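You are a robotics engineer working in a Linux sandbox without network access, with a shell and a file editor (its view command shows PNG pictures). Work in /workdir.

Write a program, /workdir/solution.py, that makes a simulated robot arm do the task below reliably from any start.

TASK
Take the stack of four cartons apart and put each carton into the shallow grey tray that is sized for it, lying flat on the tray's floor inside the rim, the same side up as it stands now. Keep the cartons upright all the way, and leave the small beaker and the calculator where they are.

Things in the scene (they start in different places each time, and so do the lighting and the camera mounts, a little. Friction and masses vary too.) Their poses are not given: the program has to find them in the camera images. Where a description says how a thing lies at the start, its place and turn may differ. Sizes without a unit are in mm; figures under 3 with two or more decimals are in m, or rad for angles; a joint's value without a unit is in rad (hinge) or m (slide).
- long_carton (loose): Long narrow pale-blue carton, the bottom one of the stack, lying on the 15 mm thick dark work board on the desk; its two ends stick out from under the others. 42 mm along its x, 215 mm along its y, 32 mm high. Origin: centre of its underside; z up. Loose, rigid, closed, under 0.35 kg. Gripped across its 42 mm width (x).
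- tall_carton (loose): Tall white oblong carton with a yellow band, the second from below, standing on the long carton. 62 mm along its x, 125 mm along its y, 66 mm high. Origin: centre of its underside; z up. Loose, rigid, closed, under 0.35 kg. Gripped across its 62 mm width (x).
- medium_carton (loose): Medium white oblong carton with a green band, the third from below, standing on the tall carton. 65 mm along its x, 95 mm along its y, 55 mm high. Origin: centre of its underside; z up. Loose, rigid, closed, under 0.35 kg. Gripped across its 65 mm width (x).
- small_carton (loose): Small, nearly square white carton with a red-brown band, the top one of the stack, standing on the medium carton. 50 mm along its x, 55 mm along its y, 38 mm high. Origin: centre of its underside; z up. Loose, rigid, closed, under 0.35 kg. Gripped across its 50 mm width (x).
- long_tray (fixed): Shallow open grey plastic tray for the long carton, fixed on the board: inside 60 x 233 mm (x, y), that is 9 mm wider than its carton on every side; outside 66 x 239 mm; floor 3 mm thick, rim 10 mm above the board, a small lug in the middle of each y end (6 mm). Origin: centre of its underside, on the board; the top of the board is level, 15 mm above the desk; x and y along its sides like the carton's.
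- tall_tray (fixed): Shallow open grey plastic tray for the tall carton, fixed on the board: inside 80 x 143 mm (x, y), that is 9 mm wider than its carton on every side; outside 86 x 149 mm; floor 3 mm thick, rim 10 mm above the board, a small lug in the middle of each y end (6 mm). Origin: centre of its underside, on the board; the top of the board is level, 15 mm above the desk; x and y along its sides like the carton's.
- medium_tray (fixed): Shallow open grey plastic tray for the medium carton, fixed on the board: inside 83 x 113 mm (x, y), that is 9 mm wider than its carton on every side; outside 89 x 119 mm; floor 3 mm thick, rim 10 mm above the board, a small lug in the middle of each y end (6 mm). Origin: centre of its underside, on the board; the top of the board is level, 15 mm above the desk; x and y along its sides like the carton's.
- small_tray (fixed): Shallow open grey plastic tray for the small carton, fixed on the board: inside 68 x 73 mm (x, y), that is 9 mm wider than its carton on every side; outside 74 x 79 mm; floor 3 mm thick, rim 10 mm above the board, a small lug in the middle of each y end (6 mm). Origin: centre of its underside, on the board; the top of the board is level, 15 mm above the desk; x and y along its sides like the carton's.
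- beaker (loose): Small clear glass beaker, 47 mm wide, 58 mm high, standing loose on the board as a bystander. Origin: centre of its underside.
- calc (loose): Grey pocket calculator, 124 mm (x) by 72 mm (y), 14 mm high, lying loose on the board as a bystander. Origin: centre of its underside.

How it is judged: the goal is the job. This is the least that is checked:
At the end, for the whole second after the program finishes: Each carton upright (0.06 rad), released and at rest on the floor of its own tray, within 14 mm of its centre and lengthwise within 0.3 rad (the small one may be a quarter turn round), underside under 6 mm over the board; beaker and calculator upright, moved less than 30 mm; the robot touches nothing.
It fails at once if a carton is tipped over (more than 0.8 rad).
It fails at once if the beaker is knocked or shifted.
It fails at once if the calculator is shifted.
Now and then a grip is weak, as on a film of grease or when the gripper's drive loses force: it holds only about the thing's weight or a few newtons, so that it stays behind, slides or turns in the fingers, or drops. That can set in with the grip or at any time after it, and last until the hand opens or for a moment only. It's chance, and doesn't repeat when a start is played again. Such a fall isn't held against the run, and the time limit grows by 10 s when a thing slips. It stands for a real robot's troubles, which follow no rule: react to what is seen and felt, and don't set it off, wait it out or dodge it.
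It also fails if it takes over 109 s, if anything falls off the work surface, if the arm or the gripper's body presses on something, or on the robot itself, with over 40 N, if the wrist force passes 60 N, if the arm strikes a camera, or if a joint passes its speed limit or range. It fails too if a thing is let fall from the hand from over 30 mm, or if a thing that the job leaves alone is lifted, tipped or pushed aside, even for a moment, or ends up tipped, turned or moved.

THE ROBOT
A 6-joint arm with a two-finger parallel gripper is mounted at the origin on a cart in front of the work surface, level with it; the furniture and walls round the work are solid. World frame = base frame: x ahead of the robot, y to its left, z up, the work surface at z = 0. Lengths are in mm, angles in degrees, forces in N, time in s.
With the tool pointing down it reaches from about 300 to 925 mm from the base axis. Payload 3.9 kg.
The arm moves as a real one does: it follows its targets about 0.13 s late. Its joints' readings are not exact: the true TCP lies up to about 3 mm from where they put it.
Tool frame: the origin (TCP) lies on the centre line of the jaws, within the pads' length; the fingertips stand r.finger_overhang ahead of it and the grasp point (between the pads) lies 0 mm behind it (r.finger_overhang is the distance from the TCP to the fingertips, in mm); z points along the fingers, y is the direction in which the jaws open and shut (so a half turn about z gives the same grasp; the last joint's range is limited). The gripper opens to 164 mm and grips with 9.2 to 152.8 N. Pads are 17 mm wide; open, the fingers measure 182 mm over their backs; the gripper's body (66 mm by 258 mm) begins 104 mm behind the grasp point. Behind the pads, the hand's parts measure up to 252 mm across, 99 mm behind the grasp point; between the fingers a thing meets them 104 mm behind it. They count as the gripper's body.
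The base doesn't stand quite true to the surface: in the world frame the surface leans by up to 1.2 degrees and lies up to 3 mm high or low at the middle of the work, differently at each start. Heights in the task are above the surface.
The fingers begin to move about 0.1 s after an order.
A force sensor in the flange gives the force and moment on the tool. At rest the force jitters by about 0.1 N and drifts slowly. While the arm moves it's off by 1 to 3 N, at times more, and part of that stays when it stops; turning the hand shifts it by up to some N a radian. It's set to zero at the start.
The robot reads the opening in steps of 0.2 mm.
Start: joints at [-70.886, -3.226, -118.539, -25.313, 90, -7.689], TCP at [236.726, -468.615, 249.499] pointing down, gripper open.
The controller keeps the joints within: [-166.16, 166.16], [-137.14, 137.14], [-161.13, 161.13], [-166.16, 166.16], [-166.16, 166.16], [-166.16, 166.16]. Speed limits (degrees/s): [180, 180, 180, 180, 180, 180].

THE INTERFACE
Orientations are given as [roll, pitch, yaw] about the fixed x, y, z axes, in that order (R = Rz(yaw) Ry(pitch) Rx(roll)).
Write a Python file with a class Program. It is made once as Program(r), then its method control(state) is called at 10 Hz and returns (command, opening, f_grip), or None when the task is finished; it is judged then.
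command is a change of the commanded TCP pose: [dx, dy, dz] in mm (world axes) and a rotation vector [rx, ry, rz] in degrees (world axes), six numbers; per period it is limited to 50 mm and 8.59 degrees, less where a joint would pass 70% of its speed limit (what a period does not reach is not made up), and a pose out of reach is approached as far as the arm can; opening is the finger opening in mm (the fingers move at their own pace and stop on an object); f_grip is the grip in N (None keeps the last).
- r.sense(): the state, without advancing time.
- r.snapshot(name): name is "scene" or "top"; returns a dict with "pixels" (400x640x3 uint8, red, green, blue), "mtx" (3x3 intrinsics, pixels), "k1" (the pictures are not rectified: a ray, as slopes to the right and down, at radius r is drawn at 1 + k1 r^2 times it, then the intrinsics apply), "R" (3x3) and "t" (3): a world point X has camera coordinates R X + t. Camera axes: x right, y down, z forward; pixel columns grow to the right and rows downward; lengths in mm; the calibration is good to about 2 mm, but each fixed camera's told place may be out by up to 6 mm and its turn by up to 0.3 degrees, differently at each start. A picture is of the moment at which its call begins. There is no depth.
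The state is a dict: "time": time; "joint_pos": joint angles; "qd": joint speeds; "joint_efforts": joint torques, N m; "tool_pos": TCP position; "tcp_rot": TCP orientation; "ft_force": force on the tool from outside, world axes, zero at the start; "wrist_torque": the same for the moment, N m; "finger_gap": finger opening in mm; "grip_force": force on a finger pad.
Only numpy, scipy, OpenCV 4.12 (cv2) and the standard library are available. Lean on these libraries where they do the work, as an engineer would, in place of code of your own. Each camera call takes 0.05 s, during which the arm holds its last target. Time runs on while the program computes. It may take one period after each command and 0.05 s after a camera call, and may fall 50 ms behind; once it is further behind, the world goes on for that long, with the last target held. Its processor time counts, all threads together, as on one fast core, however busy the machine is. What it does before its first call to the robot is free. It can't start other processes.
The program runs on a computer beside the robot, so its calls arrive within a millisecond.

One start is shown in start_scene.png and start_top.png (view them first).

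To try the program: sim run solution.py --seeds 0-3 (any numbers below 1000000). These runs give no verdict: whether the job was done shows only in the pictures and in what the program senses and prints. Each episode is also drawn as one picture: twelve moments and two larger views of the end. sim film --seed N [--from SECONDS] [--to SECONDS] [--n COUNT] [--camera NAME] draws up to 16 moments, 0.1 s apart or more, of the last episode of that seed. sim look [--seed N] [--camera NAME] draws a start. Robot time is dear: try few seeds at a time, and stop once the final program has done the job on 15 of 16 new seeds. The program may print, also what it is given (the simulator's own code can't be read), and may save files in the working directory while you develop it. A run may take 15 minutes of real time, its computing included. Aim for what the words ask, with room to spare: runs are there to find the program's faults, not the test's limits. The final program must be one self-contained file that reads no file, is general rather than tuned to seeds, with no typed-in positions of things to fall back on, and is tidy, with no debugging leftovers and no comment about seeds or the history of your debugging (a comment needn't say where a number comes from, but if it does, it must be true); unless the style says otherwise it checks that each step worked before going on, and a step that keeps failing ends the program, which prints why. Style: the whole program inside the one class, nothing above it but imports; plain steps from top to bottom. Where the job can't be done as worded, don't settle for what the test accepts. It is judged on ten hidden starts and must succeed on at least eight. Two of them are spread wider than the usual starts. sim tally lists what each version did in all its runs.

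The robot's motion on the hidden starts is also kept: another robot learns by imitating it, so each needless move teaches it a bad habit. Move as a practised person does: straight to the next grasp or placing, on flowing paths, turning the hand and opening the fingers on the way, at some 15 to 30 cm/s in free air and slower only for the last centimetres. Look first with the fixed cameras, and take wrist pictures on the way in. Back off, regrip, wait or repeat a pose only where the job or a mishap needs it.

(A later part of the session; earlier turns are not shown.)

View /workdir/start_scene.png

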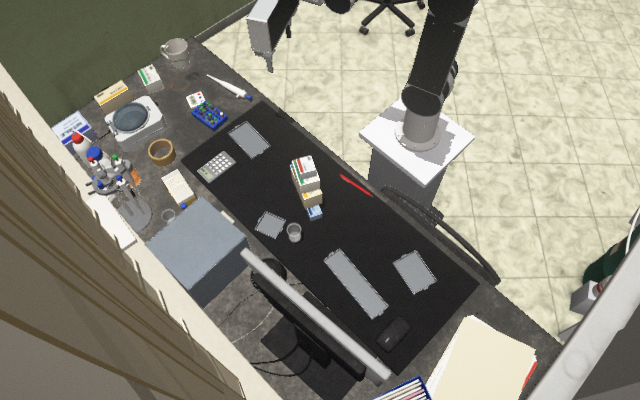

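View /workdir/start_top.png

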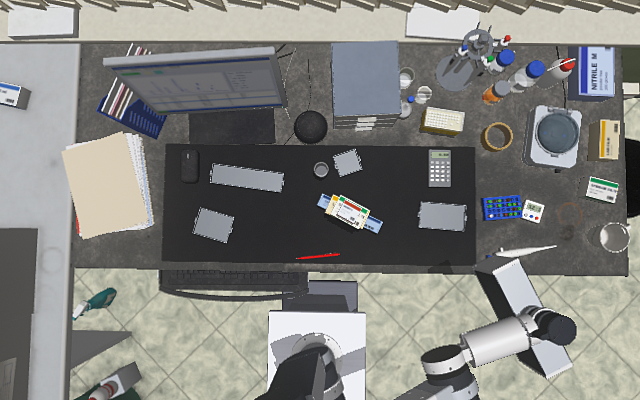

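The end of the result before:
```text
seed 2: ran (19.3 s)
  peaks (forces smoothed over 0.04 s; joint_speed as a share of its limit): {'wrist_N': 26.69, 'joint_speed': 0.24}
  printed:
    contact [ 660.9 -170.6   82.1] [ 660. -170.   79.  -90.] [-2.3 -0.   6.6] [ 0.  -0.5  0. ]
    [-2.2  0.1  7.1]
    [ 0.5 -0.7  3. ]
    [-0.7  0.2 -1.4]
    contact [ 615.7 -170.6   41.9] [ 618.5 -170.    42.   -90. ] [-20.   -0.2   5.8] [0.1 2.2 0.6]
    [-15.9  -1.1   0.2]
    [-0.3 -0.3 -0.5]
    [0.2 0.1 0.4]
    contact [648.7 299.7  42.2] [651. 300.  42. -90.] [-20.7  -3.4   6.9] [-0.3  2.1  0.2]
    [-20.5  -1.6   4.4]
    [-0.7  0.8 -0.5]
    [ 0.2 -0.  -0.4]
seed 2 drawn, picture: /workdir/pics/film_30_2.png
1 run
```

```bash
cd /workdir; cat > solution.py <<'E'
import itertools
from collections import deque
from types import SimpleNamespace

import cv2
import numpy as np
from scipy.optimize import least_squares
from scipy.spatial.transform import Rotation


class Program:
    """Takes the stack of cartons apart and sets each carton down in its tray.

    Every thing is a box with a size (length, width, height) and a pose (x, y, z, yaw, pitch,
    roll) of its underside's centre, in mm and degrees, in the frame of the slightly leaning desk.
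    The hand's pose is that of the TCP, with x along the pads, y along the jaws' travel and z up
    the fingers. The steps are generators that yield one command per period.
    """

    # Top of the stack first: size, hue of the band on its top, depth of the TCP below its top.
    CARTONS = {"small": ((55, 50, 38), 10, 13), "medium": ((95, 65, 55), 145, 15),
               "tall": ((125, 62, 66), 44, 16), "long": ((215, 42, 32), 225, 8)}
    BAND = (0.92, 0.24, 0.44)      # its length, inner and outer edge, as shares of the carton's top
    BOARD, TRAY_FLOOR, TRAY_RIM, TRAY_PLAY = 15.0, 3.0, 10.0, 9.0
    BYSTANDER_TOP = BOARD + 58.0   # the beaker, the tallest thing on the board beside the cartons
    DRAWERS, MONITOR_TOP = (220, 196, 186), (405, 22, 466)
    HAND_BACK = (63, 258, 233)     # the white back of the gripper's body, and its height over the TCP
    WRIST_HEIGHT, WRIST_OFFSET = 330.0, 70.0
    WORK_MIDDLE = np.array([520.0, 0.0, 0.0])

    PERIOD = 0.1
    FAST, NEAR, CREEP, TURN = 270.0, 110.0, 16.0, 70.0      # mm/s, and degrees/s
    GRIP, LIGHT_GRIP = 20.0, 9.2
    TRIES = 4

    class Failure(Exception):
        """A step failed for good."""

    def __init__(self, r):
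        cv2.setNumThreads(1)
        self.r = r
        self.state = r.sense()
        self.cameras = np.zeros((2, 6))    # errors in the told turn and place of top and scene
        self.desk = np.zeros(3)            # the desk's height and lean in the world frame
        self.sightings = []                # edges that the calibration rests on
        self.cartons, self.furniture = [], []
        self.sent = self.hand_in_world(self.state)
        self.target = self.sent.copy()
        self.recent = deque([self.sent.copy()] * 4, maxlen=4)
        self.opening, self.force = self.state["finger_gap"], self.GRIP
        self.steps = self.job()

    def control(self, state):
        self.state = state
        try:
            return next(self.steps, None)
        except self.Failure as failure:
            print("Stopped:", failure)
            return None

    # ------------------------------------------------------------------ the job

    def job(self):
        self.survey()
        while True:
            waiting = [c for c in self.cartons if not c.placed]
            if not waiting:
                yield from self.withdraw()
                if all(c.placed for c in self.cartons):
                    print("All four cartons are in their trays.")
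                    return
                continue
            carton = waiting[0]
            carton.tries += 1
            if carton.tries > self.TRIES:
                raise self.Failure(f"the {carton.name} carton is not in its tray after {self.TRIES} tries")
            if carton.lost:
                yield from self.find_again(carton)
                if carton.placed:
                    continue
            grip = self.choose_grip(carton)
            held = yield from self.pick(carton, grip)
            if held:
                held = yield from self.put_down(carton, grip)
            if not held:
                print(f"{self.state['time']:.1f} s: the {carton.name} carton is not in the hand")
                carton.lost = True
            yield from self.let_go(carton, grip)

    # ------------------------------------------------------------------ geometry

    @staticmethod
    def turn_of(pose):
        return Rotation.from_euler("ZYX", np.asarray(pose)[..., 3:], degrees=True)

    @classmethod
    def place_points(cls, pose, points):
        """Points given in the frame of a pose (or of each of several), in the outer frame."""
        return points @ np.swapaxes(cls.turn_of(pose).as_matrix(), -1, -2) + pose[..., None, :3]

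    @classmethod
    def local_points(cls, pose, points):
        return (points - pose[:3]) @ cls.turn_of(pose).as_matrix()

    @staticmethod
    def block(xs, ys, zs):
        return np.array(list(itertools.product(xs, ys, zs)), float)

    @classmethod
    def corners(cls, box):
        length, width, height = box.size
        return cls.place_points(box.pose, cls.block((-length / 2, length / 2), (-width / 2, width / 2), (0, height)))

    @staticmethod
    def outline(length, sides, z, spacing, inset=0.0):
        """Points round a level rectangle, and the outward direction at each."""
        along = np.linspace(inset - length / 2, length / 2 - inset, int(length / spacing) + 2)
        width = sides[1] - sides[0]
        inset = min(inset, width / 3)
        across = np.linspace(sides[0] + inset, sides[1] - inset, int(width / spacing) + 2)
        rows = [(x, y, z, 0, sign, 0) for y, sign in zip(sides, (-1, 1)) for x in along]
        rows += [(sign * length / 2, y, z, sign, 0, 0) for sign in (-1, 1) for y in across]
        return np.hsplit(np.array(rows, float), 2)

    @staticmethod
    def wrap(angle):
        return (angle + 180) % 360 - 180

    def desk_pose(self):
        pose = np.r_[0, 0, 0, 0, self.desk[1:]]
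        pose[:3] = self.WORK_MIDDLE - self.turn_of(pose).apply(self.WORK_MIDDLE) + (0, 0, self.desk[0])
        return pose

    def hand_in_world(self, state):
        roll, pitch, yaw = state["tcp_rot"]
        return np.r_[state["tool_pos"], yaw, pitch, self.wrap(roll - 180)]

    def reframe(self, pose, to_world):
        """A pose taken from the desk's frame to the world's or back, its yaw kept continuous."""
        desk = self.desk_pose()
        turn = self.turn_of(desk) if to_world else self.turn_of(desk).inv()
        place = turn.apply(pose[:3]) + desk[:3] if to_world else turn.apply(pose[:3] - desk[:3])
        angles = (turn * self.turn_of(pose)).as_euler("ZYX", degrees=True)
        return np.r_[place, pose[3:] + self.wrap(angles - pose[3:])]

    def hand_now(self):
        pose = self.hand_in_world(self.state)
        pose[3] = self.sent[3] + self.wrap(pose[3] - self.sent[3])
        return self.reframe(pose, to_world=False)

    def arm_posture(self, poses):
        """For each hand pose: the wrist's place, the way its link points, and the last joint's angle."""
        axes = self.turn_of(poses).as_matrix()
        wrist = poses[:, :3] + self.WRIST_HEIGHT * axes[:, :, 2]
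        radius = np.maximum(np.hypot(wrist[:, 0], wrist[:, 1]), self.WRIST_OFFSET)
        base = np.arctan2(wrist[:, 1], wrist[:, 0]) - np.arcsin(self.WRIST_OFFSET / radius)
        link = np.cross(np.c_[-np.sin(base), np.cos(base), 0 * base], axes[:, :, 2])
        last = np.degrees(np.arctan2((link * axes[:, :, 1]).sum(1), (link * axes[:, :, 0]).sum(1)))
        return wrist, link, last

    # ------------------------------------------------------------------ pictures

    def look(self, name):
        state = self.r.sense()
        view = SimpleNamespace(**self.r.snapshot(name), index=("top", "scene").index(name))
        view.hand = SimpleNamespace(name="hand", pose=self.hand_in_world(state))
        view.gap = state["finger_gap"]
        return view

    def project(self, view, points, on_desk=True):
        if on_desk:
            points = self.place_points(self.desk_pose(), points)
        error = self.cameras[view.index]
        turn = cv2.Rodrigues(np.radians(error[:3]))[0]
        seen = points @ (turn @ view.R).T + turn @ view.t + error[3:]
        slopes = seen[..., :2] / seen[..., 2:]
        slopes *= 1 + view.k1 * (slopes ** 2).sum(-1, keepdims=True)
        return slopes @ view.mtx[:2, :2].T + view.mtx[:2, 2]

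    @staticmethod
    def sample(image, pixels):
        return cv2.remap(image, pixels.astype(np.float32), None, cv2.INTER_LINEAR)

    @staticmethod
    def band_colour(rgb, hue):
        """How much each pixel looks like a band of this hue, from 0 to 1."""
        h, s, v = cv2.split(cv2.cvtColor(rgb.astype(np.float32), cv2.COLOR_RGB2HSV))
        return np.clip((s - 0.35) / 0.35, 0, 1) * (np.abs((h - hue + 180) % 360 - 180) < 18) * (v > 45)

    def clear_sight(self, view, thing):
        """A mask of the picture: 1 where neither the robot nor a higher carton can hide the thing."""
        hand = view.hand.pose
        (wrist,), (link,), _ = self.arm_posture(hand[None])
        arm = np.r_[wrist, np.degrees(np.arctan2(link[1], link[0])), 0, 0]
        parts = [self.place_points(hand, self.block((-40, 40), (-40, 40), (self.HAND_BACK[2], 420))),
                 self.place_points(arm, self.block((-220, 0), (-55, 55), (-60, 60))),
                 self.place_points(arm, self.block((-480, -170), (-150, 110), (-70, 130)))]
        if thing is not view.hand:
            reach = view.gap / 2 + 20
            parts += [self.place_points(hand, self.block((-36, 36), (-132, 132), (95, self.HAND_BACK[2]))),
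                      self.place_points(hand, self.block((-12, 12), (-reach, reach), (-12, 95)))]
        shapes = [self.project(view, part, on_desk=False) for part in parts]
        if thing is not view.hand:
            top = thing.pose[2] + thing.size[2]
            for other in self.cartons:
                if other is not thing and not other.lost and other.pose[2] + other.size[2] > top + 5:
                    points = self.corners(other)
                    points[:, 2] = np.maximum(points[:, 2], top)
                    shapes.append(self.project(view, points))
        mask = np.ones(view.pixels.shape[:2], np.uint8)
        for shape in shapes:
            cv2.fillConvexPoly(mask, cv2.convexHull(np.round(shape).astype(np.int32)), 0)
        return mask

    def plan_view(self, view, z, step=2.5):
        """Where a grid over the arm's reach, at height z, falls in the picture; and the grid."""
        grid = self.block([0], [0], [z]) + np.stack(np.meshgrid(
            np.arange(250, 1050, step), np.arange(-650, 650, step), [0]), -1)[:, :, 0]
        return self.project(view, grid), grid

    def find_rectangles(self, image, grid, levels, sizes):
        """For each size, the misfit and pose of the bright patch most like it, over all the levels."""
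        step = grid[0, 1, 0] - grid[0, 0, 0]
        best = [(np.inf, None)] * len(sizes)
        for level in levels:
            patches = cv2.morphologyEx((image > level).astype(np.uint8), cv2.MORPH_OPEN, np.ones((5, 5), np.uint8))
            for contour in cv2.findContours(patches, cv2.RETR_LIST, cv2.CHAIN_APPROX_SIMPLE)[0]:
                centre, (a, b), yaw = cv2.minAreaRect(contour)
                gaps = 1 - cv2.contourArea(contour) / max(a * b, 1)
                pose = np.r_[grid[0, 0, :2] + step * np.array(centre), 0, yaw + 90 * (b > a), 0, 0]
                for i, size in enumerate(sizes):
                    misfit = abs(max(a, b) * step - size[0]) / 2 + abs(min(a, b) * step - size[1]) + 40 * gaps
                    if misfit < best[i][0]:
                        best[i] = misfit, pose.copy()
        return best

    def find_trays(self, view):
        pixels, grid = self.plan_view(view, self.BOARD + self.TRAY_RIM)
        grey = self.sample(cv2.cvtColor(view.pixels, cv2.COLOR_RGB2GRAY), pixels)
        grey *= self.sample(self.clear_sight(view, self.cartons[0].tray), pixels)
        with_lugs = [(c.tray.size[0] + 8, c.tray.size[1] - 2) for c in self.cartons]
        found = self.find_rectangles(cv2.medianBlur(grey, 3), grid, np.geomspace(30, 190, 20), with_lugs)
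        for carton, (misfit, pose) in zip(self.cartons, found):
            if misfit > 25:
                raise self.Failure(f"the {carton.name} tray is not to be seen")
            carton.tray.pose = pose + (0, 0, self.BOARD, 0, 0, 0)

    def find_furniture(self, view):
        """The blue-grey drawer unit and the monitor stand within the hand's sweep behind the board."""
        rgb = cv2.blur(view.pixels, (3, 3)).astype(np.float32) + 10
        blueness = (rgb[..., 2] - rgb[..., 0]) / (rgb[..., 2] + rgb[..., 0])
        grey = cv2.cvtColor(view.pixels, cv2.COLOR_RGB2GRAY)
        # The drawers' handles and the monitor's lower edge stand out in front of the tops.
        for name, size, image, levels, front in (
                ("drawer unit", self.DRAWERS, blueness, np.linspace(-0.12, 0.16, 15), 8),
                ("monitor", self.MONITOR_TOP, grey, np.geomspace(60, 230, 24), 31)):
            pixels, grid = self.plan_view(view, size[2])
            (misfit, pose), = self.find_rectangles(self.sample(image, pixels), grid, levels, [size])
            if misfit > 40:
                print(f"The {name} is not to be seen.")
                continue
            extents = np.array(size, float)
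            depth = np.abs(self.turn_of(pose).as_matrix()[0]).argmax()
            extents[depth] += 2 * front
            self.furniture.append(SimpleNamespace(name=name, size=extents, pose=pose, misfit=misfit))

    def band_guesses(self, view, carton, level):
        """Poses at this level that would explain the larger patches of the carton's band colour."""
        pixels, grid = self.plan_view(view, level + carton.size[2], step=3)
        patches = (self.band_colour(self.sample(view.pixels, pixels), carton.hue) > 0.5).astype(np.uint8)
        band = carton.size[0] * self.BAND[0], carton.size[1] * (self.BAND[2] - self.BAND[1])
        guesses = []
        for contour in cv2.findContours(patches, cv2.RETR_LIST, cv2.CHAIN_APPROX_SIMPLE)[0]:
            centre, (a, b), yaw = cv2.minAreaRect(contour)
            if 0.5 * band[0] < 3 * max(a, b) < 1.3 * band[0] and 3 * min(a, b) < band[1] + 10:
                for flip in (0, 180):
                    pose = np.r_[grid[0, 0, :2] + 3 * np.array(centre), level, yaw + 90 * (b > a) + flip, 0, 0]
                    pose[:3] -= self.turn_of(pose).apply((0, carton.size[1] * np.mean(self.BAND[1:]), 0))
                    guesses.append(pose)
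        return guesses

    def match(self, views, carton, guesses, span):
        """The pose near the guesses at which the carton's top agrees best with the pictures.

        Returns it with the share of the top that is in sight and the agreement there, -1 to 1.
        """
        length, width, height = carton.size
        xs = np.linspace(-1, 1, 14) * (length * self.BAND[0] / 2 - 1.5)
        points = self.block(xs, width * np.array([0.29, 0.39, 0.15, -0.05, -0.42]), [height])
        on_band = points[:, 1] > width * self.BAND[1]
        weights = np.where(on_band, 2.0, 1.0)
        steps = self.block(*(np.arange(-s, s + 1, 3) for s in span))
        best = (-np.inf, None, 0.0, -1.0)
        for guess in guesses:
            poses = np.tile(guess, (len(steps), 1))
            poses[:, :3] = self.place_points(guess, steps * (1, 1, 0))
            poses[:, 3] += steps[:, 2]
            placed = self.place_points(poses, points)
            score = seen = 0
            for view in views:
                pixels = self.project(view, placed)
                rgb = self.sample(view.pixels, pixels)
                band = self.band_colour(rgb, carton.hue)
                pale = np.clip(cv2.cvtColor(rgb, cv2.COLOR_RGB2GRAY) / self.board_grey - 1.3, 0, 1)
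                mask = self.clear_sight(view, SimpleNamespace(**{**vars(carton), "pose": guess}))
                clear = self.sample(mask, pixels) * weights / weights.sum() / len(views)
                score = score + (clear * (2 * np.where(on_band, band, pale * (1 - band)) - 1)).sum(1)
                seen = seen + clear.sum(1)
            i = np.argmax(score - 2e-4 * np.abs(steps).sum(1))
            if score[i] > best[0]:
                best = score[i], poses[i], seen[i], score[i] / max(seen[i], 1e-3)
        return best[1:]

    def edges(self, view, thing, reach):
        """Finds the thing's top edges within `reach` pixels of where its pose puts them."""
        length, width, height = self.HAND_BACK if thing is view.hand else thing.size
        points, outward = self.outline(length, (-width / 2, width / 2), height, 11, inset=6)
        if thing.name == "tray":
            off_lugs = (outward[:, 0] == 0) | (np.abs(points[:, 1]) > 16)
            points, outward = points[off_lugs], outward[off_lugs]
        features = [(points, outward, None)]
        if thing.name in self.CARTONS:
            sides = width * np.array(self.BAND[1:])
            features.append((*self.outline(length * self.BAND[0], sides, height, 11, inset=4), thing.hue))
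        clear = self.clear_sight(view, thing)
        offsets = np.arange(-reach - 1, reach + 1.01, 0.25)
        found = []
        for points, outward, hue in features:
            at, ahead = (self.project(view, self.place_points(thing.pose, p), thing is not view.hand)
                         for p in (points, points + np.cross((0, 0, 1), outward)))
            along = (ahead - at) / np.linalg.norm(ahead - at, axis=1, keepdims=True)
            normal = along[:, ::-1] * (-1, 1)
            scan = at[:, None] + offsets[:, None] * normal[:, None]
            rgb = np.mean([self.sample(view.pixels, scan + s * along[:, None]) for s in (-0.8, 0, 0.8)], 0)
            if hue is not None:
                profile = self.band_colour(rgb, hue)
            else:
                profile = rgb.min(2) if thing is view.hand else rgb.max(2)
                profile = profile / (profile.max(1, keepdims=True) + 10)
            drop = profile[:, :-8] - profile[:, 8:]
            peak = np.argmax(drop * np.exp(-0.4 * (offsets[4:-4] / reach) ** 2), 1)
            near = np.abs(np.arange(drop.shape[1]) - peak[:, None]) <= 4
            weight = np.maximum(drop, 0) ** 3 * near + 1e-9
            shift = weight @ offsets[4:-4] / weight.sum(1)
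            target = at + shift[:, None] * normal
            good = (drop[np.arange(len(peak)), peak] > (0.2 if hue is None else 0.5)) & (np.abs(shift) < reach - 0.4)
            for side in (-1.5, 1.5):
                good &= self.sample(clear, (target + side * normal)[None])[0] > 0
            found.append(np.c_[points, target, normal][good])
        return SimpleNamespace(view=view, thing=thing, rows=np.vstack(found))

    def fit(self, sightings, calibrate=False, loose=False):
        """Moves the sighted things, and if asked the cameras and the desk, to fit the edges found."""
        things = list({id(s.thing): s.thing for s in sightings}.values())
        rows = np.vstack([s.rows for s in sightings])
        owner = np.concatenate([[[t is s.thing for t in things].index(True)] * len(s.rows) for s in sightings])
        camera = np.concatenate([[s.view.index] * len(s.rows) for s in sightings])
        owner, views = owner.astype(int), {s.view.index: s.view for s in sightings}
        hands = np.array([t.name == "hand" for t in things])
        values = np.r_[self.cameras.ravel(), self.desk, np.ravel([t.pose for t in things])]
        expected = np.r_[np.zeros(15), values[15:]]
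        spread = np.r_[np.array(([0.13] * 3 + [2.5] * 3) * 2 + [2.0, 0.6, 0.6]) * calibrate,
                       np.ravel([(1, 1, 1, 0.2, 0, 0) if hand else (8, 8, 6 * loose, 6, 6 * loose, 6 * loose)
                                 for hand in hands])]
        free = spread > 0

        def misfits(x):
            values[free] = expected[free] + x * spread[free]
            self.cameras, self.desk = values[:12].reshape(2, 6), values[12:15]
            poses = values[15:].reshape(-1, 6)
            points = np.einsum("nij,nj->ni", self.turn_of(poses).as_matrix()[owner], rows[:, :3]) + poses[owner, :3]
            points = np.where(hands[owner, None], points, self.place_points(self.desk_pose(), points))
            pixels = np.zeros((len(rows), 2))
            for index, view in views.items():
                pixels[camera == index] = self.project(view, points[camera == index], on_desk=False)
            off = ((pixels - rows[:, 3:5]) * rows[:, 5:]).sum(1) / 0.6
            return np.r_[off / (1 + off ** 2) ** 0.3, x]

        start = (values - expected)[free] / spread[free]
        misfits(least_squares(misfits, start, max_nfev=4, ftol=1e-2, x_scale="jac").x)
        for thing, pose in zip(things, values[15:].reshape(-1, 6)):
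            if thing.name != "hand":
                thing.pose = pose.copy()

    def survey(self):
        """Finds everything in the first two pictures and fits the cameras to the trays and the hand."""
        views = top, scene = self.look("top"), self.look("scene")
        pixels, grid = self.plan_view(top, self.BOARD, step=10)
        work = np.linalg.norm((grid - self.WORK_MIDDLE) / (170, 450, np.inf), axis=2) < 1
        self.board_grey = np.median(cv2.cvtColor(self.sample(top.pixels, pixels), cv2.COLOR_RGB2GRAY)[work])
        level = self.BOARD + sum(size[2] for size, _, _ in self.CARTONS.values())
        for name, (size, hue, depth) in self.CARTONS.items():
            level -= size[2]
            tray = SimpleNamespace(name="tray", size=(size[0] + 24, size[1] + 24, self.TRAY_RIM), pose=np.zeros(6))
            carton = SimpleNamespace(name=name, size=size, hue=hue, depth=depth, tray=tray,
                                     placed=False, checked=False, lost=False, tries=0)
            if self.cartons:
                above = self.cartons[-1].pose
                guesses, span = [np.r_[above[:2], level, above[3] + flip, 0, 0] for flip in (0, 180)], (27, 12, 12)
            else:
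                guesses, span = self.band_guesses(top, carton, level), (3, 3, 3)
            carton.pose, _, agreement = self.match([top], carton, guesses, span)
            if agreement < 0.3:
                raise self.Failure(f"the {name} carton is not to be seen in the stack")
            self.cartons.append(carton)
        self.find_trays(top)
        trays = [c.tray for c in self.cartons]
        self.fit([self.edges(top, thing, 3) for thing in trays + self.cartons] + [self.edges(top, top.hand, 6)]
                 + [self.edges(scene, tray, 8) for tray in trays], calibrate=True)
        for reach in (3, 2):
            self.sightings = [self.edges(view, thing, reach) for view in views
                              for thing in trays + self.cartons + [view.hand]]
            self.fit(self.sightings, calibrate=True)
        self.find_furniture(top)
E
cat > off.py <<'E'
import pickle,cv2,numpy as np,glob,time,sys
from solution import Program
np.set_printoptions(precision=1,suppress=True,linewidth=200)
class R:
    finger_overhang=11
    def __init__(s,d): s.d=d
    def sense(s): return s.d['state']
    def snapshot(s,n): return s.d[n][0]
def draw(p,v,sights,f=5):
    im=cv2.resize(v.pixels[...,::-1],None,fx=f,fy=f,interpolation=cv2.INTER_CUBIC).copy()
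    for b in p.cartons+[c.tray for c in p.cartons]+p.furniture:
        q=p.project(v,p.corners(b)[[1,3,7,5]]);cv2.polylines(im,[((q+.5)*f).astype(np.int32)],True,(255,0,255),1)
    for s in sights:
        if s.view.index==v.index:
            for q in s.rows[:,3:5]: cv2.circle(im,tuple(((q+.5)*f).astype(int)),1,(0,255,0),-1)
    return im
if __name__=='__main__':
  T=[];C=[]
  for k,f in enumerate(sorted(glob.glob('data/*'))):
    p=Program(R(pickle.load(open(f,'rb'))));t=time.process_time()
    try:p.survey()
    except p.Failure as e: print(k,e);continue
    t=time.process_time()-t
    res={}
    for s in p.sightings:
        q=p.project(s.view,p.place_points(s.thing.pose,s.rows[:,:3]),s.thing.name!='hand')
        res.setdefault((s.thing.name[:2],s.view.index),[]).extend(((s.rows[:,3:5]-q)*s.rows[:,5:]).sum(1))
    print(k,'%.2f'%t,p.desk,p.cameras[:,3:].ravel(),[(f.pose[[0,1,3]],round(f.misfit)) for f in p.furniture])
    if k<4:print('   ',{a:(len(b),round(float(np.mean(b)),2),round(float(np.std(b)),2)) for a,b in res.items() if b})
    row=[]
    for v in (p.sightings[0].view,p.sightings[-1].view):
        im=draw(p,v,p.sightings)
        if k in(8,10):cv2.imwrite('full%d_%d.png'%(k,v.index),im[200:1900,600:3000] if v.index==0 else im[300:1800,800:2500])
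        x,y=(p.project(v,p.cartons[2].pose[None,:3]+[0,0,50])[0]*5).astype(int)
        row.append(im[y-190:y+190,x-190:x+190])
    C.append(np.vstack(row))
  for j in range(2): cv2.imwrite('s%d.png'%j,np.vstack([np.hstack(C[j*15+i:j*15+i+5]) for i in (0,5)]))
E
OMP_NUM_THREADS=1 python3 off.py
```

```text
0 0.85 [-2.4 -0.7  0.4] [ 3.1 -1.  -1.7 -0.7 -0.7 -1.2] [(array([ 870.8, -133. ,    2.9]), 8), (array([821. , 303.7,  94.2]), 13)]
    {('tr', 0): (155, -0.27, 0.43), ('sm', 0): (35, -0.02, 0.6), ('me', 0): (29, -0.01, 0.34), ('ta', 0): (19, -0.05, 0.36), ('lo', 0): (40, -0.0, 0.22), ('ha', 0): (25, 0.12, 0.42), ('tr', 1): (157, -0.01, 0.33), ('sm', 1): (41, -0.07, 0.54), ('me', 1): (25, -0.01, 0.44), ('ta', 1): (16, -0.03, 0.2), ('lo', 1): (20, -0.04, 0.22), ('ha', 1): (20, -0.27, 0.38)}
1 0.83 [0.8 0.3 1.1] [ 0.2 -2.1 -2.8  2.1  1.6 -0.4] [(array([ 870.5, -131.6,    2.5]), 7), (array([821.3, 303.8,  94.1]), 12)]
    {('tr', 0): (153, -0.17, 0.51), ('sm', 0): (30, -0.05, 0.64), ('me', 0): (33, -0.01, 0.33), ('ta', 0): (26, -0.06, 0.36), ('lo', 0): (40, -0.01, 0.24), ('ha', 0): (25, 0.08, 0.44), ('tr', 1): (158, 0.09, 0.37), ('sm', 1): (40, -0.14, 0.51), ('me', 1): (27, -0.03, 0.49), ('ta', 1): (16, -0.05, 0.33), ('lo', 1): (24, 0.24, 0.3), ('ha', 1): (22, -0.16, 0.28)}
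2 0.78 [1.5 0.5 0.8] [ 1.  -1.2 -1.6  3.2 -2.3 -2.3] [(array([ 870.7, -132.1,    2.3]), 8), (array([823.7, 302.7,  93.9]), 11)]
    {('tr', 0): (156, -0.15, 0.41), ('sm', 0): (31, -0.24, 0.39), ('me', 0): (35, 0.18, 0.43), ('ta', 0): (16, 0.06, 0.36), ('lo', 0): (39, -0.01, 0.25), ('ha', 0): (24, -0.02, 0.39), ('tr', 1): (157, 0.14, 0.26), ('sm', 1): (34, -0.22, 0.39), ('me', 1): (26, 0.17, 0.14), ('ta', 1): (18, 0.17, 0.47), ('lo', 1): (15, 0.13, 0.13), ('ha', 1): (23, -0.21, 0.33)}
3 0.83 [-0.1  0.7  0.1] [-2.   2.7  1.3 -1.7  1.8 -1.4] [(array([ 869.9, -131.2,    2.5]), 9), (array([825.5, 301.4,  94. ]), 14)]
    {('tr', 0): (154, -0.13, 0.43), ('sm', 0): (42, -0.02, 0.56), ('me', 0): (35, -0.08, 0.29), ('ta', 0): (25, -0.03, 0.29), ('lo', 0): (40, -0.04, 0.24), ('ha', 0): (23, -0.05, 0.43), ('tr', 1): (158, 0.15, 0.18), ('sm', 1): (37, -0.12, 0.44), ('me', 1): (35, 0.02, 0.57), ('ta', 1): (17, 0.02, 0.19), ('lo', 1): (22, 0.14, 0.26), ('ha', 1): (12, -0.07, 0.23)}
4 0.80 [0.2 0.5 0.3] [ 2.3  0.4 -1.1 -2.1  0.2 -2.9] [(array([ 872.6, -133.1,    2.9]), 4), (array([827.2, 305.1,  93.9]), 11)]
5 0.80 [-1.4  0.5  1.2] [ 0.4  0.4  2.  -1.3 -1.  -4.1] [(array([ 870.4, -134.6,    2.6]), 5), (array([821.1, 302.3,  94. ]), 8)]
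6 0.80 [-0.   1.   0.2] [-1.1  2.7  1.   0.2 -2.5 -3.5] [(array([ 869.1, -133.8,    2.6]), 6), (array([822. , 302.5,  94. ]), 12)]
7 0.80 [-0.3  0.   0.8] [ 1.  -0.1 -2.4  1.6 -0.7  0.6] [(array([ 870. , -133.2,    2.4]), 8), (array([819.3, 301.4,  94. ]), 9)]
8 the long carton is not to be seen in the stack
9 0.79 [1.2 0.5 0.3] [-0.8 -0.8  0.1 -1.  -1.4 -1.2] [(array([ 875.8, -130.7,    3.2]), 7), (array([832.5, 308.9,  94.1]), 15)]
10 0.78 [ 3.6 -0.2 -0.1] [ 1.4  0.9 -3.2  1.9 -0.4 -4. ] [(array([ 870.7, -132.6,    2.5]), 9), (array([823.3, 301.4,  94. ]), 11)]
11 0.79 [-2.9  0.9 -0.2] [ 2.5  1.3 -0.3  3.7 -0.7  1.5] [(array([ 871.9, -135.4,    2.9]), 3), (array([823. , 303.8,  94. ]), 8)]
12 0.81 [-1.   0.2  0.8] [-1.8  2.2 -0.1 -0.2 -0.3 -0.8] [(array([ 868.9, -133.3,    2.9]), 7), (array([818.3, 303.9,  94.1]), 9)]
13 0.77 [ 1.5  1.2 -0.2] [ 1.7  1.8 -2.2  1.6  0.  -3.6] [(array([ 866.6, -132.8,    2.7]), 9), (array([819.9, 298.9,  94. ]), 15)]
14 0.78 [-1.6 -0.   0.2] [-0.1  4.7  1.4  0.4  2.4 -1.2] [(array([ 869.8, -131.7,    2.7]), 6), (array([823. , 306.2,  94. ]), 10)]
15 0.78 [-0.2 -0.4  0.6] [ 1.6 -2.3 -2.7  1.3  1.7 -1.7] [(array([ 870.1, -133.7,    2.7]), 7), (array([822.4, 302.6,  93.8]), 11)]
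16 0.79 [ 0.4 -0.2  0.2] [-1.7  0.7 -1.6  1.8  0.2 -0.5] [(array([ 869.8, -129.8,    3. ]), 7), (array([819.6, 305.1,  94.2]), 10)]
17 0.79 [-0.4  0.3 -1. ] [-0.1  0.1  2.6 -3.3 -0.7 -4.3] [(array([ 868.6, -131.8,    2.7]), 6), (array([820.9, 302.6,  94. ]), 9)]
18 0.77 [-0.7  0.1 -0.6] [ 2.   2.6  0.4 -0.2  1.4 -5.1] [(array([ 867.9, -134.1,    2.4]), 7), (array([817.5, 298.7,  93.9]), 16)]
19 0.79 [ 1.1 -0.3  0.4] [-0.1 -2.6 -2.2 -0.4 -2.4 -2.7] [(array([ 869.8, -134.3,    2. ]), 5), (array([820.9, 303.7,  93.9]), 10)]
20 0.79 [ 0.1 -0.3  0.5] [-3.   0.5 -0.7  0.1 -3.  -0.2] [(array([ 871.3, -131.8,    2.4]), 7), (array([823.2, 307.6,  94.2]), 11)]
21 0.81 [ 1.4  0.6 -0.2] [ 0.1  0.7 -2.6  0.9 -1.7 -1.8] [(array([ 870.5, -133.9,    2.5]), 6), (array([826.6, 300. ,  93.9]), 11)]
22 the long carton is not to be seen in the stack
23 the long carton is not to be seen in the stack
24 0.79 [ 0.3  1.1 -0.1] [ 2.3  1.1 -2.6  2.5  0.8 -2.6] [(array([ 869.4, -133.7,    2.9]), 5), (array([821.2, 302.5,  94. ]), 8)]
25 0.80 [-1.   0.2 -0.7] [ 1.1 -1.1 -1.3 -0.8  0.4 -1.1] [(array([ 871.2, -131.8,    2.3]), 5), (array([825.7, 303.8,  94.1]), 12)]
26 0.82 [-0.9 -0.5 -0.4] [-0.9 -0.5 -0.3 -0.8 -2.9 -0.5] [(array([ 871.9, -133.8,    2.7]), 6), (array([823.9, 305. ,  94. ]), 10)]
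27 0.80 [-1.6 -0.1  0.7] [ 1.2 -0.  -1.3 -1.5 -0.4 -2.3] [(array([ 872.3, -136.8,    2.7]), 4), (array([823.1, 301.4,  93.8]), 10)]
```

```bash
cd /workdir; cat > t.py <<'E'
from off import *
C=[]
for k in (8,22,23,10,13):
    d=pickle.load(open('data/%03d.pkl'%k,'rb'));p=Program(R(d))
    m=p.match
    def mm(*a):
        r=m(*a);print(k,a[1].name,r,p.board_grey);return r[0],r[1],1
    p.match=mm;p.survey();row=[]
    for v in (p.sightings[0].view,p.sightings[-1].view):
        im=draw(p,v,p.sightings)
        if k==8:cv2.imwrite('full%d.png'%v.index,im[200:1900,600:3000] if v.index==0 else im[300:1800,800:2500])
        x,y=(p.project(v,p.cartons[2].pose[None,:3]+[0,0,50])[0]*5).astype(int)
        row.append(im[y-200:y+200,x-200:x+200])
    C.append(np.vstack(row))
cv2.imwrite('a.png',np.hstack(C))
E
python3 t.py
```

View /workdir/a.png

View /workdir/full0.png

```text
8 small (array([457.2, -93.6, 168. ,  59. ,   0. ,   0. ]), np.float64(1.0), np.float64(0.9718998743563282)) 41.0
8 medium (array([ 442.3, -112.7,  113. ,   56. ,    0. ,    0. ]), np.float64(0.5918367346938775), np.float64(0.6449153916589145)) 41.0
8 tall (array([ 446.5, -101.1,   47. ,   50. ,    0. ,    0. ]), np.float64(0.20408163265306126), np.float64(0.5496272325515745)) 41.0
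8 long (array([ 445.4, -111.8,   15. ,   53. ,    0. ,    0. ]), np.float64(0.3571428571428572), np.float64(0.29854301980148196)) 41.0
22 small (array([517.3, 130.1, 168. ,  59.7,   0. ,   0. ]), np.float64(1.0), np.float64(0.9524369251971341)) 54.0
22 medium (array([512.8, 122.3, 113. ,  53.7,   0. ,   0. ]), np.float64(0.40816326530612246), np.float64(0.8765666961669922)) 54.0
22 tall (array([516.4, 127.1,  47. ,  53.7,   0. ,   0. ]), np.float64(0.14285714285714285), np.float64(1.0)) 54.0
22 long (array([516.4, 127.1,  15. ,  50.7,   0. ,   0. ]), np.float64(0.3571428571428572), np.float64(0.1636727724756513)) 54.0
23 small (array([513.4,   2.9, 168. ,  55. ,   0. ,   0. ]), np.float64(1.0), np.float64(0.944776060629864)) 53.0
23 medium (array([514.2,  -1.3, 113. ,  58. ,   0. ,   0. ]), np.float64(0.4387755102040817), np.float64(0.8783111295034718)) 53.0
23 tall (array([517.3,   3.8,  47. ,  61. ,   0. ,   0. ]), np.float64(0.163265306122449), np.float64(0.9714286029338837)) 53.0
23 long (array([506. , -10.5,  15. ,  58. ,   0. ,   0. ]), np.float64(0.3571428571428572), np.float64(0.24850541318523267)) 53.0
10 small (array([452. , -88.1, 168. , 102.5,   0. ,   0. ]), np.float64(1.0), np.float64(0.9956526975242459)) 35.0
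10 medium (array([449.1, -88.8, 113. , 102.5,   0. ,   0. ]), np.float64(0.5000000000000001), np.float64(0.8241075520612754)) 35.0
10 tall (array([452. , -88.1,  47. , 105.5,   0. ,   0. ]), np.float64(0.14285714285714285), np.float64(1.0)) 35.0
10 long (array([450.4, -82.3,  15. , 108.5,   0. ,   0. ]), np.float64(0.3571428571428572), np.float64(0.4031491481832095)) 35.0
13 small (array([460.6, -47.4, 168. , 276.3,   0. ,   0. ]), np.float64(1.0), np.float64(0.8892413396008161)) 50.0
13 medium (array([461.3, -53.4, 113. , 279.3,   0. ,   0. ]), np.float64(0.3979591836734695), np.float64(0.7747252843318841)) 50.0
13 tall (array([461.3, -53.4,  47. , 273.3,   0. ,   0. ]), np.float64(0.14285714285714285), np.float64(1.0)) 50.0
13 long (array([463.7, -44.2,  15. , 270.3,   0. ,   0. ]), np.float64(0.3571428571428572), np.float64(0.337469321489334)) 50.0
```

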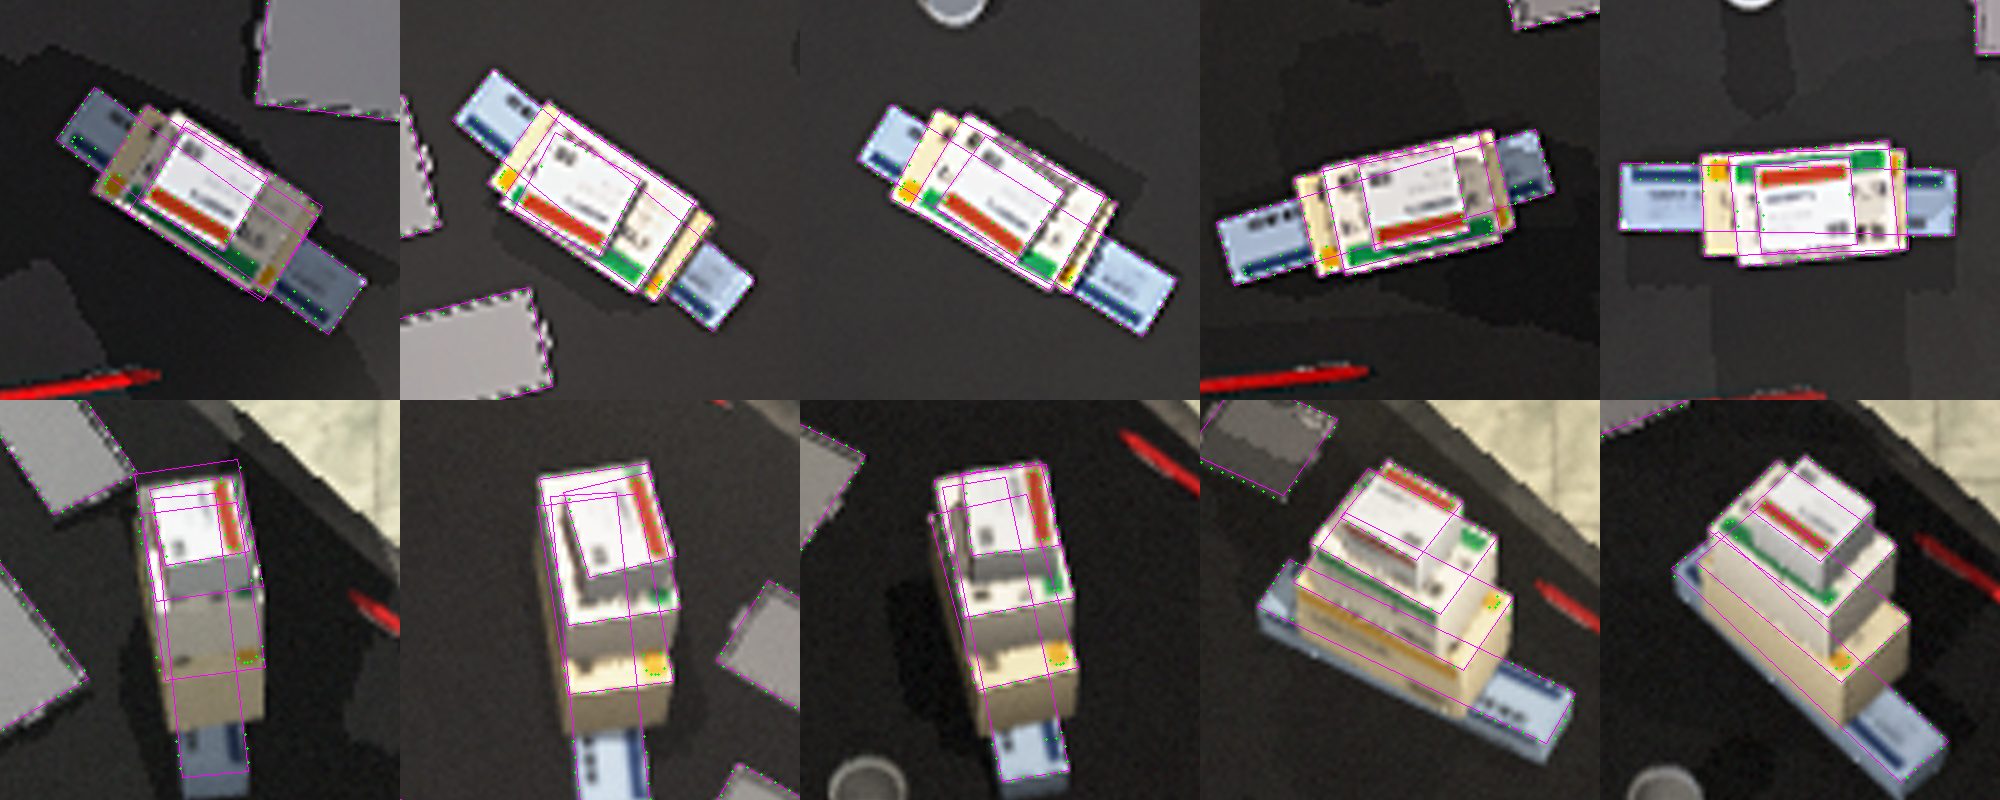

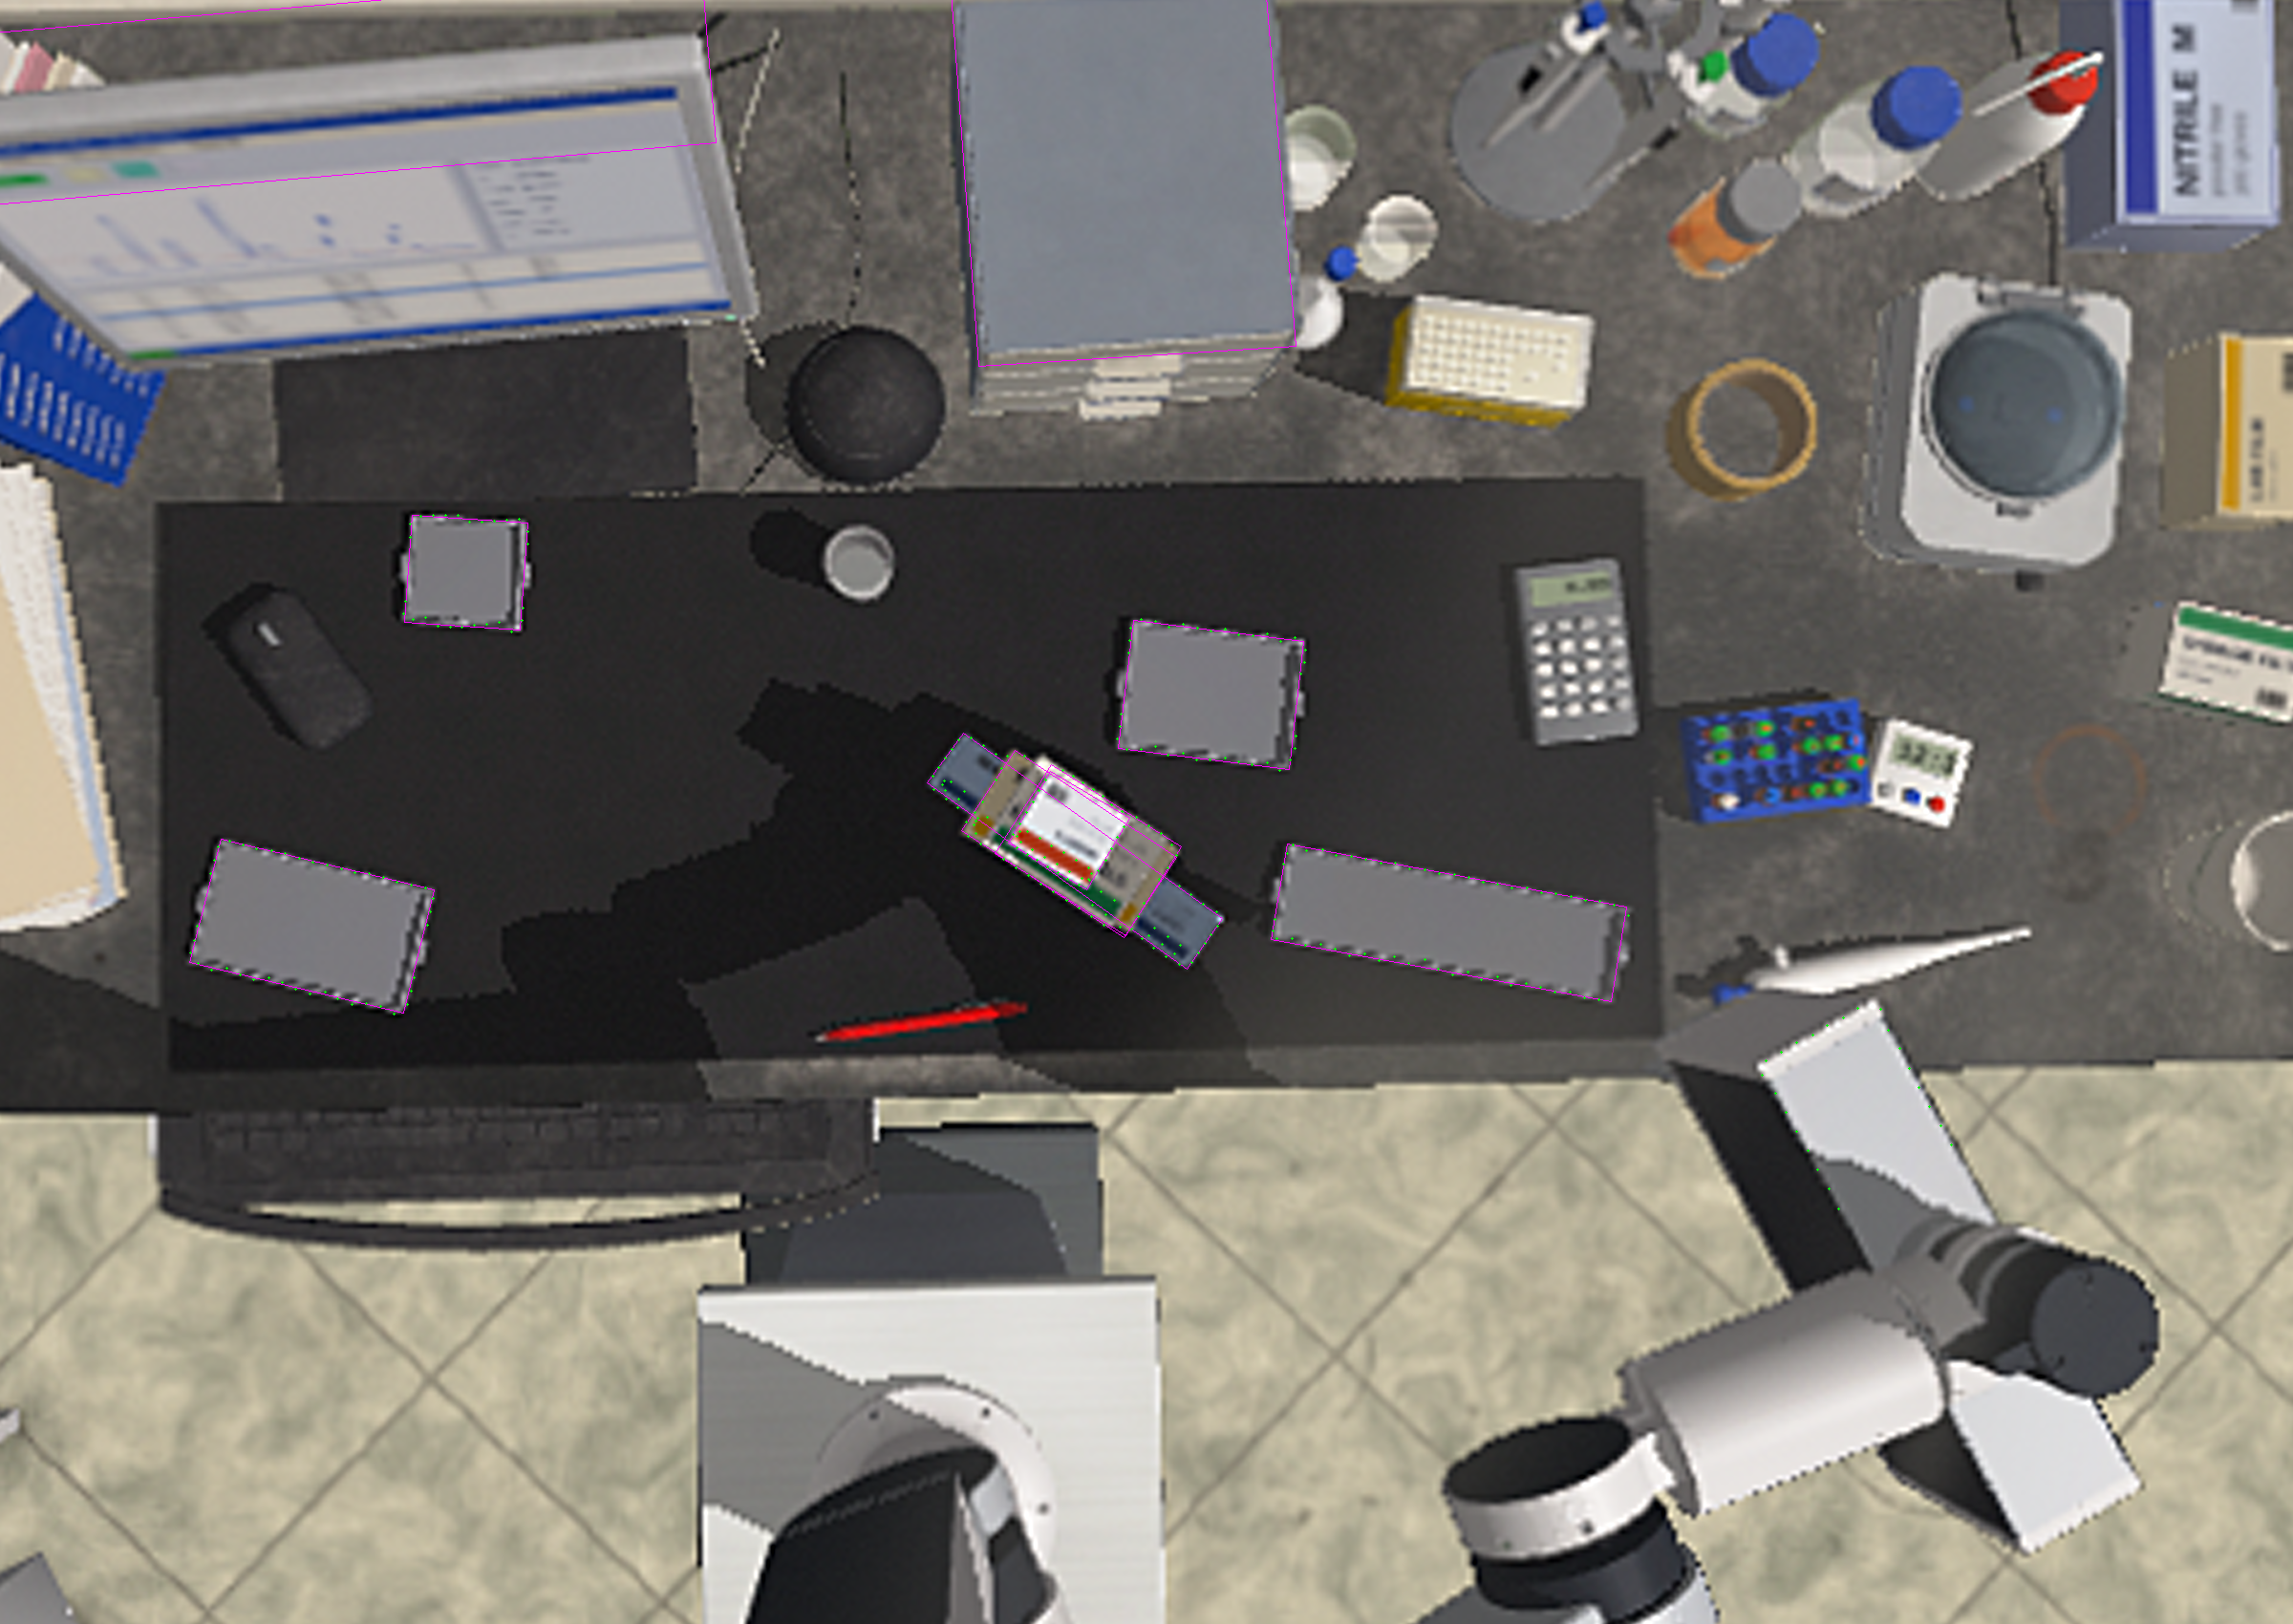

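```bash
cd /workdir; cat > t.py <<'E'
from off import *
acc={}
for k in range(28):
    d=pickle.load(open('data/%03d.pkl'%k,'rb'));p=Program(R(d))
    m=p.match
    p.match=lambda *a:(*m(*a)[:2],1);p.survey();v=p.sightings[0].view
    for c in p.cartons:
        L,W,H=c.size;u,w=np.meshgrid(np.linspace(-.6,.6,121)*L,np.linspace(.6,-.6,61)*W)
        px=p.project(v,p.place_points(c.pose,np.stack([u,w,u*0+H],-1)))
        mk=p.sample(p.clear_sight(v,c),px)[...,None].astype(float)
        a=acc.setdefault(c.name,[0,0,0]);rgb=p.sample(v.pixels,px);a[0]+=rgb*mk;a[1]+=mk+1e-9;a[2]+=p.band_colour(rgb,c.hue)*mk[...,0]
O=[]
np.set_printoptions(precision=2)
for n,(a,b,c) in acc.items():
    im=(a/b).astype(np.uint8);O.append(cv2.resize(im[...,::-1],None,fx=5,fy=5));c=c/b[...,0]
    print(n,'across',c[2:22,18:24].mean(1),'\n  along',c[11:14,8:20].mean(0),c[11:14,101:113].mean(0)[::-1], cv2.cvtColor(im.astype(np.float32),cv2.COLOR_RGB2HSV)[[11,13,30],20])
cv2.imwrite('a.png',np.vstack([np.hstack(O[:2]),np.hstack(O[2:])]))
E
python3 t.py
```

View /workdir/a.png

```text
small across [0.   0.   0.   0.   0.   0.   0.05 0.32 0.75 0.98 1.   1.   1.   0.99 0.81 0.43 0.1  0.   0.   0.  ] 
  along [0.   0.   0.   0.   0.02 0.09 0.26 0.51 0.74 0.9  0.98 0.99] [0.   0.   0.   0.01 0.04 0.11 0.3  0.57 0.8  0.93 0.98 0.99] [[ 10.65   0.8  212.  ]
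 [ 11.68   0.9  205.  ]
 [240.     0.01 246.  ]]
medium across [0.   0.   0.   0.   0.   0.   0.   0.31 0.91 0.94 0.95 0.95 0.95 0.93 0.72 0.13 0.   0.   0.   0.  ] 
  along [0.   0.   0.   0.   0.   0.02 0.33 0.85 0.96 0.96 0.96 0.95] [0.04 0.04 0.04 0.01 0.   0.05 0.43 0.89 0.99 1.   1.   0.99] [[148.21   0.84 159.  ]
 [149.15   0.9  157.  ]
 [ 33.33   0.04 220.  ]]
tall across [0.   0.   0.   0.   0.   0.03 0.49 0.93 0.96 0.96 0.97 0.95 0.94 0.9  0.88 0.9  0.36 0.   0.   0.  ] 
  along [0.   0.   0.   0.   0.06 0.53 0.96 1.   1.   0.97 0.91 1.  ] [0.   0.   0.   0.   0.03 0.54 0.98 1.   1.   1.   1.   0.95] [[ 44.06   0.97 214.  ]
 [ 43.52   0.92 210.  ]
 [ 40.59   0.21 161.  ]]
long across [0.   0.   0.   0.   0.   0.   0.01 0.09 0.29 0.58 0.79 0.87 0.83 0.7  0.49 0.27 0.08 0.   0.   0.  ] 
  along [0.   0.   0.   0.   0.   0.09 0.62 0.79 0.76 0.76 0.74 0.73] [0.   0.   0.   0.   0.   0.09 0.62 0.84 0.82 0.8  0.8  0.8 ] [[219.45   0.55 132.  ]
 [220.26   0.68 112.  ]
 [216.82   0.24 184.  ]]
```

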